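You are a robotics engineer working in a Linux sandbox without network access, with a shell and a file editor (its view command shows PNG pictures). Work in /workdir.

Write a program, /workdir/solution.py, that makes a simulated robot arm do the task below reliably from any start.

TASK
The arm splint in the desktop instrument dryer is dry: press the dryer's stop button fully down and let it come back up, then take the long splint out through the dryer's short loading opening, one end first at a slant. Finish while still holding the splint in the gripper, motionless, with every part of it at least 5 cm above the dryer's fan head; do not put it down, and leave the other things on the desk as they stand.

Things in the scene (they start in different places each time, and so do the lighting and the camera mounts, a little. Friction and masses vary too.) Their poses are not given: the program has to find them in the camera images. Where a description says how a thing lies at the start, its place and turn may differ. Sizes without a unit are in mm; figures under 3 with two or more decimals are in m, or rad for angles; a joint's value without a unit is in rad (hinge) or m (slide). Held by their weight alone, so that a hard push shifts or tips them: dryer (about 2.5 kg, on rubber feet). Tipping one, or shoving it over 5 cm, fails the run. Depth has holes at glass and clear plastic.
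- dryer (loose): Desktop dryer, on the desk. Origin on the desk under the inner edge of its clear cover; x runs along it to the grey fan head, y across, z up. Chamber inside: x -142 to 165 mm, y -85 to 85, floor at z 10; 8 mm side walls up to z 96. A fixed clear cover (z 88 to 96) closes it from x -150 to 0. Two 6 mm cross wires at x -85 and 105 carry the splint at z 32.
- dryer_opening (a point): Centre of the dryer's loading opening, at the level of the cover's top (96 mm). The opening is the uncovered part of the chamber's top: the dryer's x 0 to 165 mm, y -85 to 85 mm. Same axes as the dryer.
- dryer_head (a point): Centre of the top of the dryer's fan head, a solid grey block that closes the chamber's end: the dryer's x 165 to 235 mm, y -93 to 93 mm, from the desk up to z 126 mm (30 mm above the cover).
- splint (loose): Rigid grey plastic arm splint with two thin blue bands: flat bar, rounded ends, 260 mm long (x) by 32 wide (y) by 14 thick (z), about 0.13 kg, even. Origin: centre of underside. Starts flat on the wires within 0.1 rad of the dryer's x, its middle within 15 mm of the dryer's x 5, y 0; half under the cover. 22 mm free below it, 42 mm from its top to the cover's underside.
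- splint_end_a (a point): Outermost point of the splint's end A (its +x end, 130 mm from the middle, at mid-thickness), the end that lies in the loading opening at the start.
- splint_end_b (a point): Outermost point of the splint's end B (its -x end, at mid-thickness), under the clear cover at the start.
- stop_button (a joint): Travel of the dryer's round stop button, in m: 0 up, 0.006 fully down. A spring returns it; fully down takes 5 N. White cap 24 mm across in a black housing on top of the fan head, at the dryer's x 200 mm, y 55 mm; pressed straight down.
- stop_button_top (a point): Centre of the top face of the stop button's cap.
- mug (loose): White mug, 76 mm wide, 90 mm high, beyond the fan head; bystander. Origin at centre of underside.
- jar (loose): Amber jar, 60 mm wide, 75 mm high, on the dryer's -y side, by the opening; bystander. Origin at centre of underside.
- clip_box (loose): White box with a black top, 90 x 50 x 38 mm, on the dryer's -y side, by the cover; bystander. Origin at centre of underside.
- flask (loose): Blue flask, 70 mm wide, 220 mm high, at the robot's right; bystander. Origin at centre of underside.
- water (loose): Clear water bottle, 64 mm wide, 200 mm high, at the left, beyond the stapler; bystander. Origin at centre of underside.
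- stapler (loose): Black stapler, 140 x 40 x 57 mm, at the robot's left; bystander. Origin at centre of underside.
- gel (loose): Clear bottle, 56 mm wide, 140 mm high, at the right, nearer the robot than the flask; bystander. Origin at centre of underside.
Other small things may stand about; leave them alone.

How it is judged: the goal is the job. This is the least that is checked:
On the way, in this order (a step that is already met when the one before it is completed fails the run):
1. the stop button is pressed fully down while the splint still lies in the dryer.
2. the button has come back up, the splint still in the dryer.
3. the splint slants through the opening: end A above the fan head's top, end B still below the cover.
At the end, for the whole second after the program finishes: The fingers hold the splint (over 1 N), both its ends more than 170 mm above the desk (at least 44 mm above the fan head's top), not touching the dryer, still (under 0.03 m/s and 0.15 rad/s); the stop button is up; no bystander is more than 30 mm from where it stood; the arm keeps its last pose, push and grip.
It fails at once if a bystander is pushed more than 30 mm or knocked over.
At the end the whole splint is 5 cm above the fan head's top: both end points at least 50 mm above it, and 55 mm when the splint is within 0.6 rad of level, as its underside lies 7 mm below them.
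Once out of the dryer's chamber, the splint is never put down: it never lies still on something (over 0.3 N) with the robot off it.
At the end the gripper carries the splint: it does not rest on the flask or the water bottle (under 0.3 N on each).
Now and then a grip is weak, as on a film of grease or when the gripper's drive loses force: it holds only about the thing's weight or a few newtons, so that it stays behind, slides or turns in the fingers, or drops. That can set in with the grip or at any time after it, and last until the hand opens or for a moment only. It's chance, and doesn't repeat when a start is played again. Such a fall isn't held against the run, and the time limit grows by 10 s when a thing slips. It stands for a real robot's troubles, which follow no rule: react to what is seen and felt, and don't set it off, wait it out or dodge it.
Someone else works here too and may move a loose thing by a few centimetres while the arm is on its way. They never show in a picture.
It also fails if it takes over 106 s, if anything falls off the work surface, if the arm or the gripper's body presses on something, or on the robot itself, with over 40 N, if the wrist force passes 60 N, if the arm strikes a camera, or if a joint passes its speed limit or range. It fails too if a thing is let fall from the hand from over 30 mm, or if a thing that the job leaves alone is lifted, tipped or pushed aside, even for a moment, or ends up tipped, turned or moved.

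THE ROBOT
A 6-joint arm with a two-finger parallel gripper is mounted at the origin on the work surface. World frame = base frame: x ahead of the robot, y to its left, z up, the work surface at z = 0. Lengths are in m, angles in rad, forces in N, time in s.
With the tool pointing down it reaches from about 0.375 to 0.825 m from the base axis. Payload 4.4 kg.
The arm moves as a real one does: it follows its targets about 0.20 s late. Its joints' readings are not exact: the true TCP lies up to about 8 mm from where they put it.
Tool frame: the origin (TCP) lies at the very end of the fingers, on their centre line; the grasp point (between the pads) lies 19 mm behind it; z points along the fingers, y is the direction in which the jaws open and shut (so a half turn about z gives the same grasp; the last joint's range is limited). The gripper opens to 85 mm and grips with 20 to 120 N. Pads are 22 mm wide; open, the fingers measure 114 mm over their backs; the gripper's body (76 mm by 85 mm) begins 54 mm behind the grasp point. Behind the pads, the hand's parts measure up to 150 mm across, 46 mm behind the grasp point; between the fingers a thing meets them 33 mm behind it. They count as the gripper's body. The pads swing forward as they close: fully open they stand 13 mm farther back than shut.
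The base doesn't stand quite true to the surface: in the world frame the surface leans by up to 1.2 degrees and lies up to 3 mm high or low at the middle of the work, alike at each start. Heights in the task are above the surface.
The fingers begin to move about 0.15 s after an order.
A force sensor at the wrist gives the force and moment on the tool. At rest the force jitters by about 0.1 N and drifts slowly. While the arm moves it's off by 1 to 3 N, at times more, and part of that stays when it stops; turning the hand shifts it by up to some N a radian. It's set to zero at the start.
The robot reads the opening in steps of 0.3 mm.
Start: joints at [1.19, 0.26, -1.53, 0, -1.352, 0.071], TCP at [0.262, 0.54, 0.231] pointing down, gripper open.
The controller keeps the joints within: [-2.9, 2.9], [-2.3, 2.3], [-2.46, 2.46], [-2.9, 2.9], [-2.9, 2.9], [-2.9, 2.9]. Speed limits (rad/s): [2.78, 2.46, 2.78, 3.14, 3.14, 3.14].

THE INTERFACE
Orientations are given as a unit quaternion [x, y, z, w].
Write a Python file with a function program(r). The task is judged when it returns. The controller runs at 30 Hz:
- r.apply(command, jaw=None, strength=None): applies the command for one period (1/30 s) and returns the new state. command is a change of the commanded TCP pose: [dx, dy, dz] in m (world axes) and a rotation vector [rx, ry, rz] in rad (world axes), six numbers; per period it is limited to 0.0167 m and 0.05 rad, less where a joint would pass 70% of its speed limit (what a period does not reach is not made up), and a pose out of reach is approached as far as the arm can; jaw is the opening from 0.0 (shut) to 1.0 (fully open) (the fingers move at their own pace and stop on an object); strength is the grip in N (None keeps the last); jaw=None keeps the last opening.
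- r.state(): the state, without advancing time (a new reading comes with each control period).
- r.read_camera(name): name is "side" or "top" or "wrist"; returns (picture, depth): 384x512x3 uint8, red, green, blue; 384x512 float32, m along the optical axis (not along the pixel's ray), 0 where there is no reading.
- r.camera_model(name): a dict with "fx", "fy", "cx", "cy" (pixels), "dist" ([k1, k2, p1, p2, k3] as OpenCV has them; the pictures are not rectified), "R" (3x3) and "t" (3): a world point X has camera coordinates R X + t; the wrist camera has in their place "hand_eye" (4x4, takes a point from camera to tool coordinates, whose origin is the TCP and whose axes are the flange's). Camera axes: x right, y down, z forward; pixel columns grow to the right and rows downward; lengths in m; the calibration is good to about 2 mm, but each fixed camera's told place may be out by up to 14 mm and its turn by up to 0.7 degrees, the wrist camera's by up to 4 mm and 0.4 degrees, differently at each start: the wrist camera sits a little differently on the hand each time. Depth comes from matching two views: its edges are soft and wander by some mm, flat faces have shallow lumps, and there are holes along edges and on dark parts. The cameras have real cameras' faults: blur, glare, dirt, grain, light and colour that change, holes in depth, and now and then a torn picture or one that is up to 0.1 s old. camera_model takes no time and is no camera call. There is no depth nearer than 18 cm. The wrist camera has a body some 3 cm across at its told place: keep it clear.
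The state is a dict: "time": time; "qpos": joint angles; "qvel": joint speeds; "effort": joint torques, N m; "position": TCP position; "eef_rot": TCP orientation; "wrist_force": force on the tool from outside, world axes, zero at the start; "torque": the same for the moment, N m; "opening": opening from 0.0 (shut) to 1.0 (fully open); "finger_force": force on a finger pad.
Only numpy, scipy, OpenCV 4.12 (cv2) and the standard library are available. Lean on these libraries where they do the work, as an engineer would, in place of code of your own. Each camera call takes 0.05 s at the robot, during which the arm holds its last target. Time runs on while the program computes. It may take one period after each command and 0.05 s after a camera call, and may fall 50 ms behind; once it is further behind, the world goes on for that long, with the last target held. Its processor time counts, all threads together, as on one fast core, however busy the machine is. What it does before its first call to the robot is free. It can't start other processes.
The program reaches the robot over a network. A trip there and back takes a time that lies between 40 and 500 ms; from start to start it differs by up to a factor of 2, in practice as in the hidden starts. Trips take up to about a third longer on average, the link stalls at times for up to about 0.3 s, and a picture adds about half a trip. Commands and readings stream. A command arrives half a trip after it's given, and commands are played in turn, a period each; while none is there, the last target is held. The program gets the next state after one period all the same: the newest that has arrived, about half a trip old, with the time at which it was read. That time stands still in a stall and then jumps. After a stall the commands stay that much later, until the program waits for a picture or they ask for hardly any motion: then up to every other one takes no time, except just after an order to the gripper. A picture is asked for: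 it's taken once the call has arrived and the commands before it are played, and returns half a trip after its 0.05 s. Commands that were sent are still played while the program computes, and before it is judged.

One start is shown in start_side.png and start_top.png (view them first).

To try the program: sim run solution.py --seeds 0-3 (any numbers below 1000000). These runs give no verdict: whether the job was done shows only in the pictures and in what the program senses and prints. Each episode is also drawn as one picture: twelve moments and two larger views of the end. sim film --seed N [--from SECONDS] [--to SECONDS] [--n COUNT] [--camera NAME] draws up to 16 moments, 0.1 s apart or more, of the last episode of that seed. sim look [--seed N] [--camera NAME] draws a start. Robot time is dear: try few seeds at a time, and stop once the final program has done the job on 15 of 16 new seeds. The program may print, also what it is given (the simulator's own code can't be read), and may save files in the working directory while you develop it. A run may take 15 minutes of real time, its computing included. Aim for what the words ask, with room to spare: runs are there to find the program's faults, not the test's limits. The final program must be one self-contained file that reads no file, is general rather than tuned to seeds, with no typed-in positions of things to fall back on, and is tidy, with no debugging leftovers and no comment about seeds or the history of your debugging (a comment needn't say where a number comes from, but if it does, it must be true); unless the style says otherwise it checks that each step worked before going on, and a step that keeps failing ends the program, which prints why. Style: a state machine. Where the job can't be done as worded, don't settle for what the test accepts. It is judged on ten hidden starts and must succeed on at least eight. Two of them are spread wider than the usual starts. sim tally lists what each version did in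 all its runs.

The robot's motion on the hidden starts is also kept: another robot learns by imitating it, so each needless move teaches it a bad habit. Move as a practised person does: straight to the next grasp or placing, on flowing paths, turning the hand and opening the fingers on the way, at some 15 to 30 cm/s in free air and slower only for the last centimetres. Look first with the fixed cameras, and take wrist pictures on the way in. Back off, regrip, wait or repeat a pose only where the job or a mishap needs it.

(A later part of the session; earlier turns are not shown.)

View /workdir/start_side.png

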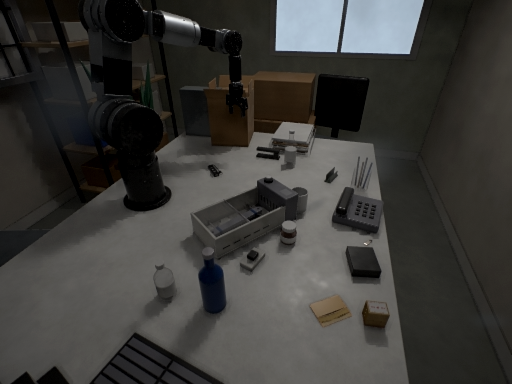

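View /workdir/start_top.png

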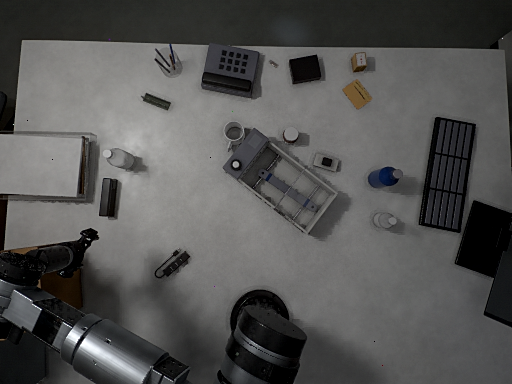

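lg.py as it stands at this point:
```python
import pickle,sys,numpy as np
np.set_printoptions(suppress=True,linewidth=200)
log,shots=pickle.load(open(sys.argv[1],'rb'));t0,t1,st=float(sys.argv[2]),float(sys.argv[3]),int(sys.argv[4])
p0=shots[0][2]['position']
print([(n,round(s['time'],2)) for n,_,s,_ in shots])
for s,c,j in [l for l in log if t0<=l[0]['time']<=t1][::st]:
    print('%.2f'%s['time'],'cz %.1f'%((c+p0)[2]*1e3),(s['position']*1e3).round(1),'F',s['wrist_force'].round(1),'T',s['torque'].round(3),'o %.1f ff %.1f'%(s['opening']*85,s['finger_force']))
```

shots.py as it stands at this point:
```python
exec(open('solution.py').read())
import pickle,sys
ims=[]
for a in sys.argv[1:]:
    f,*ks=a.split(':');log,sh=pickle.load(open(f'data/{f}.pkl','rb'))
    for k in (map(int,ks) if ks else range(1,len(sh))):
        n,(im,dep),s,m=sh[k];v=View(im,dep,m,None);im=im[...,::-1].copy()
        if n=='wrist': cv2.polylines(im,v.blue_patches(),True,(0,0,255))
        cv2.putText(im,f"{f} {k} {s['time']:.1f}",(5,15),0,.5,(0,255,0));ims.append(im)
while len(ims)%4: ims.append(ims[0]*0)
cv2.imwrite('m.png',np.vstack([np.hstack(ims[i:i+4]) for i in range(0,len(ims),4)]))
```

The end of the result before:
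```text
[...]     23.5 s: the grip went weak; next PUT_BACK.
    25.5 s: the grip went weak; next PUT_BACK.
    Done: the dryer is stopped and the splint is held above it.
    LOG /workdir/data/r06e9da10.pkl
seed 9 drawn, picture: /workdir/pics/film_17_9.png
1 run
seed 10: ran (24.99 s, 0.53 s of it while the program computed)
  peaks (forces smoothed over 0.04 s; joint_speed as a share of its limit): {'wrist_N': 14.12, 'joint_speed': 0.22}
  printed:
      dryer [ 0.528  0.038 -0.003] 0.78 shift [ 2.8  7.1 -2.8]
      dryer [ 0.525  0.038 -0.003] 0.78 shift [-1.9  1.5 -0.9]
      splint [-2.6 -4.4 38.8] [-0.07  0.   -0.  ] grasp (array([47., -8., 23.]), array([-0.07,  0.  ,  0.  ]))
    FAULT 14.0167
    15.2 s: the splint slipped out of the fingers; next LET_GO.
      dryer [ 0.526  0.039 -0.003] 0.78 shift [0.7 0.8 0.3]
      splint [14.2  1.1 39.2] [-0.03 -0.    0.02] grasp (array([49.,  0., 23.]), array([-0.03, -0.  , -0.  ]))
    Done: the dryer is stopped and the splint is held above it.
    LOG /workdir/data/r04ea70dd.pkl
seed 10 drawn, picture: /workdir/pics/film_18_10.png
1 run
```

```bash
cd /workdir; python3 lg.py data/r06e9da10.pkl 21.5 31 3 | cut -c1-130;  python3 lg.py data/r02c1eb18.pkl 19 25 4 | cut -c1-130; python3 shots.py r06e9da10:3:4:5:6 r02c1eb18:3:4 r04ea70dd:3:4
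```

View /workdir/m.png

View /workdir/pics/film_17_9.png

```text
[('top', 0.34), ('wrist', 4.55), ('wrist', 9.54), ('wrist', 15.2), ('side', 15.74), ('side', 17.02), ('wrist', 17.49), ('wrist', 1
21.51 cz 117.4 [ 633.4 -166.4  225.6] F [-1.4 -0.5 -0.7] T [-0.028  0.014  0.   ] o 51.9 ff 0.0
21.60 cz 101.5 [ 632.3 -169.6  209.5] F [-0.4 -0.3 -0.8] T [-0.031  0.022  0.001] o 51.9 ff 0.0
21.71 cz 85.6 [ 631.2 -173.3  190.1] F [-0.3 -0.6 -0.2] T [-0.034  0.041  0.012] o 51.9 ff 0.0
21.83 cz 69.9 [ 630.1 -177.5  168. ] F [-0.2 -0.2  0.6] T [-0.058  0.037  0.005] o 51.9 ff 0.0
21.93 cz 55.9 [ 629.6 -180.   152.3] F [-0.4  0.3  0.1] T [-0.063  0.043 -0.008] o 51.9 ff 0.0
22.03 cz 45.1 [ 629.7 -181.3  134.4] F [-0.3 -1.3  0.9] T [-0.059  0.056  0.018] o 51.9 ff 0.0
22.07 cz 36.5 [ 630.  -181.2  127.6] F [-0.3 -0.6 -0.3] T [-0.071  0.062  0.014] o 51.9 ff 0.0
22.21 cz 29.0 [ 631.7 -180.6  105.8] F [-1.1 -0.7  0.5] T [-0.05   0.043  0.005] o 51.9 ff 0.0
22.31 cz 23.7 [ 632.8 -180.6   88.9] F [-0.8 -0.  -0.3] T [-0.063  0.051  0.002] o 51.9 ff 0.0
22.43 cz 21.5 [ 633.3 -179.7   69.4] F [-0.3 -0.3 -0.2] T [-0.066  0.053 -0.001] o 51.9 ff 0.0
22.53 cz 21.2 [ 634.  -177.3   54.1] F [-0.1 -0.1 -0.1] T [-0.058  0.048  0.016] o 51.9 ff 0.0
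22.63 cz 21.2 [ 635.1 -175.4   43.6] F [-0.5  0.1 -0.1] T [-0.046  0.047  0.019] o 51.9 ff 0.0
22.73 cz 21.2 [ 636.5 -174.4   36.6] F [-0.8 -0.5 -0.9] T [-0.052  0.045 -0.002] o 51.9 ff 0.0
22.82 cz 21.2 [ 637.7 -173.7   30.5] F [-0.4 -0.5  0.3] T [-0.053  0.044 -0.007] o 51.9 ff 0.0
22.93 cz 21.2 [ 637.9 -173.3   25.7] F [-0.8  0.1 -1. ] T [-0.054  0.05   0.005] o 51.9 ff 0.0
23.02 cz 21.2 [ 637.9 -173.    23.1] F [-0.3 -0.2 -0.4] T [-0.059  0.04  -0.004] o 51.9 ff 0.0
23.12 cz 21.2 [ 638.1 -173.    22.3] F [-0.5 -0.4 -0.4] T [-0.052  0.038  0.004] o 43.9 ff 0.0
23.23 cz 21.2 [ 638.3 -173.1   22.4] F [-1.  -1.5 10. ] T [-0.1    0.059  0.13 ] o 30.8 ff 58.7
23.32 cz 21.6 [ 638.3 -173.    22.4] F [-0.6 -1.2 10.2] T [-0.065 -0.004  0.09 ] o 30.8 ff 58.7
23.42 cz 24.3 [ 638.3 -173.    22.3] F [-1.5  0.1  4.2] T [0.072 0.248 0.09 ] o 30.8 ff 60.3
23.53 cz 27.4 [ 638.2 -173.    22.3] F [-0.2 -0.1 -0.2] T [-0.041  0.061  0.016] o 31.7 ff 4.1
23.61 cz 27.0 [ 638.2 -173.    22.3] F [-0.4 -0.1 -0.2] T [-0.041  0.087  0.014] o 31.7 ff 3.3
23.72 cz 24.4 [ 638.2 -173.    22.3] F [-0.4 -0.  -0.3] T [-0.02   0.085  0.005] o 31.7 ff 3.2
23.82 cz 21.7 [ 638.8 -172.    22.2] F [-0.3 -0.9  0.2] T [-0.152  0.01  -0.039] o 31.7 ff 3.2
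23.93 cz 21.2 [ 638.6 -170.4   21.7] F [  1.9 -13.1  14.3] T [-2.14 -0.27 -0.84] o 31.4 ff 27.9
24.02 cz 21.2 [ 637.7 -170.2   22.2] F [-0.1 -3.7  0.9] T [-0.904  0.304 -0.167] o 31.4 ff 26.1
24.12 cz 21.2 [ 637.2 -170.2   22.8] F [-0.5 -1.2  0.8] T [-0.455  0.277  0.021] o 31.4 ff 26.1
24.23 cz 21.2 [ 636.9 -171.5   23. ] F [-0.1  0.2  0.1] T [-0.138  0.169 -0.022] o 31.4 ff 26.1
24.30 cz 21.2 [ 636.5 -173.1   23.1] F [-0.2 -0.5 -0.8] T [-0.114  0.089  0.001] o 31.4 ff 25.9
24.43 cz 21.2 [ 636.3 -172.6   22.3] F [-0.  -0.  -1.1] T [-0.055  0.036  0.004] o 31.4 ff 25.9
24.49 cz 21.2 [ 636.1 -172.3   21.4] F [-0.3 -0.3 -0.1] T [-0.053  0.059  0.022] o 36.1 ff 0.0
24.63 cz 21.2 [ 637.4 -172.7   21. ] F [-0.  -0.5 -0.2] T [-0.063  0.046  0.002] o 51.9 ff 0.0
24.71 cz 21.2 [ 638.1 -173.    21.2] F [-0.2 -0.1  0.1] T [-0.067  0.051  0.01 ] o 51.9 ff 0.0
24.82 cz 21.2 [ 638.6 -173.2   21.5] F [-0.2 -0.2  0. ] T [-0.053  0.057 -0.005] o 51.9 ff 0.0
24.91 cz 21.2 [ 638.6 -173.1   21.5] F [-0.3 -0.2 -0. ] T [-0.056  0.062  0.   ] o 51.9 ff 0.0
25.03 cz 21.2 [ 638.2 -173.    21.5] F [-0.4 -0.1 -0.2] T [-0.05   0.059  0.008] o 51.9 ff 0.0
25.12 cz 21.2 [ 638.  -172.9   21.5] F [-0.4 -0.4 -0.3] T [-0.054  0.042 -0.006] o 45.0 ff 0.0
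25.23 cz 21.2 [ 638.  -172.9   21.6] F [-4.6 -0.2 11.9] T [0.212 0.584 0.022] o 30.8 ff 60.6
25.29 cz 21.6 [ 638.3 -173.    21.7] F [-1.3 -0.2  1.7] T [-0.019  0.191  0.008] o 30.8 ff 59.0
25.42 cz 24.3 [ 638.5 -173.    21.9] F [-0.  -0.8  1.8] T [-0.087 -0.034 -0.011] o 30.8 ff 59.7
25.49 cz 29.1 [ 638.5 -173.    21.9] F [-0.3 -0.4 -0.1] T [-0.059  0.039 -0.011] o 31.4 ff 25.1
25.63 cz 29.0 [ 638.5 -173.    21.9] F [-0.3 -0.3 -0.1] T [-0.036  0.057 -0.018] o 31.7 ff 11.2
25.72 cz 27.1 [ 638.5 -173.    21.9] F [-0.3 -0.4 -0.3] T [-0.032  0.063 -0.004] o 31.7 ff 11.2
25.83 cz 23.2 [ 638.1 -172.8   21.8] F [-0.6 -0.2 -0.3] T [-0.066  0.027 -0.028] o 31.7 ff 11.2
25.91 cz 21.4 [ 638.4 -171.6   21.9] F [-0.7 -0.6  0.7] T [-0.19   0.134 -0.005] o 31.4 ff 23.7
26.03 cz 21.2 [ 640.3 -171.5   25.9] F [-0.1  0.3 -0.9] T [-0.073  0.061 -0.01 ] o 31.4 ff 23.4
26.13 cz 21.2 [ 640.9 -174.2   30.3] F [ 0.6 -0.2 -3. ] T [ 0.177 -0.126 -0.017] o 31.4 ff 23.2
26.23 cz 21.2 [ 640.4 -174.3   31.2] F [ 0.9  0.2 -3.1] T [ 0.203 -0.211  0.053] o 31.4 ff 23.2
26.33 cz 21.2 [ 639.4 -176.1   30.3] F [ 1.2 -0.3 -2.7] T [ 0.222 -0.226  0.04 ] o 31.4 ff 23.1
26.42 cz 21.2 [ 638.3 -174.8   27.2] F [ 0.1 -0.6 -2. ] T [-0.016 -0.024  0.017] o 31.4 ff 23.3
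26.49 cz 21.2 [ 637.  -173.1   23.7] F [ 0.  -0.1 -0.3] T [-0.127  0.058  0.027] o 31.4 ff 23.5
26.62 cz 21.2 [ 635.2 -172.    19.5] F [-0.5 -0.2 -0.4] T [-0.065  0.056  0.014] o 43.3 ff 0.0
26.73 cz 21.2 [ 634.9 -172.2   19.1] F [-0.3 -0.6 -0.2] T [-0.053  0.044  0.007] o 51.9 ff 0.0
26.83 cz 21.2 [ 635.  -172.3   19.1] F [-0.5 -0.3 -0.3] T [-0.05   0.068  0.003] o 51.9 ff 0.0
26.90 cz 21.2 [ 635.6 -172.4   19.6] F [-0.1 -0.1  0.1] T [-0.061  0.043 -0.003] o 51.9 ff 0.0
27.02 cz 21.2 [ 637.  -172.7   20.6] F [-0.5 -0.4 -0. ] T [-0.071  0.038  0.   ] o 51.9 ff 0.0
27.13 cz 21.2 [ 637.4 -172.8   20.9] F [-0.4 -0.2  0.3] T [-0.057  0.055  0.002] o 51.9 ff 0.0
27.20 cz 21.2 [ 637.4 -172.7   20.9] F [-0.3 -0.2  0.1] T [-0.046  0.043  0.005] o 43.9 ff 0.0
27.31 cz 21.2 [ 637.5 -172.8   21. ] F [-1.3 -1.7 11. ] T [-0.16   0.056 -0.003] o 30.8 ff 59.0
27.39 cz 21.6 [ 637.5 -172.8   21. ] F [-0.6 -1.8 10.7] T [-0.145 -0.068  0.01 ] o 30.8 ff 59.0
27.52 cz 24.3 [ 637.5 -172.7   21. ] F [-0.6 -1.8 10.6] T [-0.157 -0.067  0.001] o 30.8 ff 59.0
27.63 cz 29.1 [ 637.5 -172.8   21. ] F [-0.6 -1.7 10.7] T [-0.161 -0.084  0.002] o 30.8 ff 59.0
27.71 cz 34.1 [ 637.5 -172.7   21. ] F [-0.6 -1.8 10.6] T [-0.158 -0.085 -0.002] o 30.8 ff 59.0
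27.83 cz 39.2 [ 637.5 -172.7   21. ] F [-0.5 -1.9 10.7] T [-0.162 -0.075  0.002] o 30.8 ff 59.0
27.93 cz 44.4 [ 637.5 -172.8   21.1] F [-0.6 -2.   5.5] T [-0.192 -0.028 -0.144] o 30.8 ff 58.7
28.02 cz 49.6 [ 638.8 -170.7   22.7] F [-0.6  0.2 -1.7] T [-0.104  0.113 -0.   ] o 30.8 ff 59.3
28.13 cz 54.9 [ 641.9 -170.8   29. ] F [-0.3 -1.3 -1.1] T [-0.079  0.039 -0.   ] o 30.8 ff 59.3
28.23 cz 60.2 [ 644.1 -171.8   35.4] F [-1.  -0.2 -2.4] T [ 0.069  0.033 -0.046] o 30.8 ff 59.4
28.28 cz 65.4 [ 644.1 -171.6   39. ] F [-0.5 -0.4 -3.1] T [ 0.138  0.041 -0.066] o 30.8 ff 59.4
28.43 cz 70.6 [ 643.2 -170.    46.5] F [-0.5  0.1 -3.1] T [ 0.154  0.038 -0.059] o 30.8 ff 59.5
28.52 cz 75.9 [ 641.9 -168.5   50.8] F [-0.1 -0.3 -2.9] T [ 0.016  0.057 -0.03 ] o 30.8 ff 59.5
28.62 cz 81.1 [ 639.6 -166.6   54.2] F [-0.  -0.8 -1.6] T [-0.178  0.127 -0.007] o 30.8 ff 59.7
28.72 cz 86.8 [ 636.6 -164.6   56.9] F [-0.2 -0.1 -1.9] T [-0.207  0.148  0.021] o 30.8 ff 59.7
28.79 cz 93.7 [ 635.2 -163.2   59.9] F [-0.2 -0.  -1.2] T [-0.251  0.184 -0.003] o 30.8 ff 59.7
28.91 cz 101.6 [ 635.4 -162.4   67.1] F [-1.4 -1.5 -1.8] T [-0.267  0.158 -0.004] o 30.8 ff 59.7
29.02 cz 110.2 [ 636.3 -161.7   75.6] F [-0.9 -0.2 -0.9] T [-0.294  0.159 -0.013] o 30.8 ff 59.7
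29.12 cz 118.1 [ 637.1 -160.2   82.7] F [-0.1 -0.8 -0.9] T [-0.326  0.157  0.006] o 30.8 ff 59.7
29.23 cz 124.9 [ 638.6 -155.5   89.4] F [-0.4 -0.9 -0.8] T [-0.335  0.164  0.002] o 30.8 ff 59.7
29.33 cz 131.6 [ 640.9 -148.6   95.1] F [-1.3 -1.2 -1.9] T [-0.336  0.168  0.004] o 30.8 ff 59.7
29.43 cz 138.3 [ 643.4 -140.4  101. ] F [-0.3 -0.6 -1.5] T [-0.351  0.161 -0.009] o 30.8 ff 59.7
29.52 cz 147.0 [ 645.5 -133.6  105.4] F [-0.4 -0.6 -1.4] T [-0.365  0.192  0.007] o 30.8 ff 59.7
29.62 cz 160.5 [ 647.7 -128.4  110. ] F [-0.  -1.7 -1.6] T [-0.433  0.199  0.008] o 30.8 ff 59.7
29.72 cz 177.8 [ 652.3 -119.1  118.1] F [-1.5 -1.2 -1. ] T [-0.42   0.208  0.   ] o 30.8 ff 59.7
29.80 cz 197.1 [ 657.3 -109.5  126.7] F [-0.8 -0.5 -1.1] T [-0.395  0.18   0.001] o 30.8 ff 59.7
29.92 cz 217.1 [664.  -96.2 138.6] F [-0.4  0.6 -0.2] T [-0.371  0.183 -0.006] o 30.8 ff 59.7
30.01 cz 237.1 [667.8 -86.9 147.4] F [-0.   1.  -1.1] T [-0.361  0.157  0.011] o 30.8 ff 59.7
30.12 cz 257.1 [669.7 -80.2 159.5] F [-0.4 -0.  -1.8] T [-0.417  0.194  0.004] o 30.8 ff 59.7
30.22 cz 276.8 [670.1 -78.1 172.3] F [ 0.5 -0.5 -1.6] T [-0.436  0.203 -0.001] o 30.8 ff 59.7
30.31 cz 291.1 [671.  -76.8 189.5] F [ 1.4 -0.4 -1.7] T [-0.436  0.207 -0.006] o 30.8 ff 59.7
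30.42 cz 295.2 [672.6 -75.6 213.8] F [ 0.6 -1.7 -1.5] T [-0.415  0.185  0.001] o 30.8 ff 59.7
[('top', 0.4), ('wrist', 3.45), ('wrist', 9.38), ('wrist', 14.93), ('wrist', 17.23), ('wrist', 23.91)]
19.00 cz 35.6 [493.2 126.  128.3] F [-0.4  0.   1.1] T [-0.071  0.039  0.005] o 51.9 ff 0.0
19.14 cz 25.2 [494.2 126.9 104.8] F [-0.6 -0.2  0.5] T [-0.068  0.034  0.014] o 51.9 ff 0.0
19.27 cz 18.4 [495.3 127.4  82.6] F [ 0.4  0.4 -0.4] T [-0.052  0.039 -0.005] o 51.9 ff 0.0
19.36 cz 16.8 [495.8 127.6  69.5] F [ 1.5  0.3 -0.1] T [-0.072  0.068 -0.01 ] o 51.9 ff 0.0
19.55 cz 16.7 [495.7 130.3  43.8] F [ 0.7 -0.1 -1. ] T [-0.055  0.037 -0.003] o 51.9 ff 0.0
19.67 cz 16.7 [495.4 132.   32.1] F [0.1 0.7 0.6] T [-0.062  0.038 -0.009] o 51.9 ff 0.0
19.76 cz 16.7 [495.4 133.   25.3] F [-0.  -0.2 -0. ] T [-0.062  0.039 -0.016] o 51.9 ff 0.0
19.94 cz 16.7 [495.4 133.8  18.4] F [-0.1  0.4 -0.2] T [-0.083  0.037  0.   ] o 51.9 ff 0.0
20.08 cz 16.7 [496.1 134.1  18.1] F [-0.2  0.5 -0.1] T [-0.065  0.039  0.01 ] o 41.4 ff 0.0
20.23 cz 16.8 [496.3 134.2  18.1] F [-0.1 -1.  11.1] T [-0.12  -0.041 -0.072] o 30.5 ff 59.5
20.36 cz 18.9 [496.3 134.2  18.1] F [-0.6  0.   6.4] T [ 0.045  0.097 -0.017] o 30.5 ff 59.7
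20.48 cz 24.8 [496.3 134.2  18.1] F [-0.8  0.   6.4] T [0.039 0.085 0.002] o 30.5 ff 59.7
20.52 cz 31.9 [496.3 134.2  18.1] F [-0.7  0.   6.5] T [ 0.034  0.078 -0.002] o 30.5 ff 59.7
20.75 cz 39.1 [496.1 134.8  18. ] F [-0.1 -2.1  5.1] T [-0.383 -0.053 -0.015] o 30.8 ff 48.7
20.86 cz 46.2 [495.5 137.8  17.6] F [ 0.3 -4.2  2.4] T [-0.857 -0.038 -0.161] o 30.8 ff 48.6
21.02 cz 53.4 [494.5 139.7  19. ] F [-1.4 -2.5 -2.7] T [-0.605  0.268 -0.04 ] o 30.8 ff 47.7
21.14 cz 60.7 [495.7 140.8  23.6] F [-2.8 -5.6 -4.7] T [-1.172  0.625  0.017] o 30.5 ff 63.2
21.28 cz 67.9 [496.9 141.7  31.6] F [-2.3 -5.5 -5.2] T [-1.05   0.52   0.012] o 30.5 ff 63.2
21.38 cz 74.9 [497.7 142.5  37.2] F [-2.8 -4.8 -6.4] T [-1.003  0.503  0.005] o 30.5 ff 63.2
21.55 cz 83.0 [499.  144.3  47.2] F [-2.1 -3.9 -5.1] T [-0.763  0.358  0.012] o 30.5 ff 63.2
21.69 cz 92.7 [500.3 145.7  54.9] F [-1.6 -1.3 -4.3] T [-0.576  0.32   0.027] o 30.5 ff 63.3
21.82 cz 103.9 [502.6 146.3  62. ] F [-0.8 -1.3 -2. ] T [-0.574  0.307  0.023] o 30.5 ff 63.6
21.95 cz 114.0 [504.6 147.1  69.5] F [-0.6 -0.5 -1.5] T [-0.386  0.188 -0.001] o 30.5 ff 63.6
22.09 cz 122.9 [504.9 150.1  77.1] F [-0.1 -0.2 -1.6] T [-0.349  0.165 -0.006] o 30.5 ff 63.6
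22.23 cz 131.9 [504.6 157.5  83.5] F [-0.7 -0.4 -1.8] T [-0.378  0.184 -0.008] o 30.5 ff 63.6
22.35 cz 145.0 [505.5 167.4  90.1] F [ 0.2  0.2 -2. ] T [-0.391  0.194  0.008] o 30.5 ff 63.6
22.49 cz 166.1 [512.4 176.9 101.4] F [ 0.3 -0.2 -2.2] T [-0.443  0.207  0.001] o 30.5 ff 63.6
22.62 cz 191.7 [521.9 188.5 114.1] F [ 0.3 -0.  -1.3] T [-0.437  0.189 -0.008] o 30.5 ff 63.6
22.75 cz 218.3 [529.  205.6 126.1] F [ 0.  -0.5 -1.6] T [-0.397  0.195 -0.005] o 30.5 ff 63.6
22.87 cz 245.0 [533.4 217.8 135. ] F [ 0.7  0.3 -2.3] T [-0.385  0.17  -0.001] o 30.5 ff 63.6
23.02 cz 271.2 [535.9 226.7 145.7] F [ 0.2  1.3 -3.3] T [-0.434  0.186 -0.011] o 30.5 ff 63.6
23.14 cz 286.8 [536.4 230.7 163.7] F [-0.4 -0.  -2.1] T [-0.467  0.22   0.003] o 30.5 ff 63.6
```

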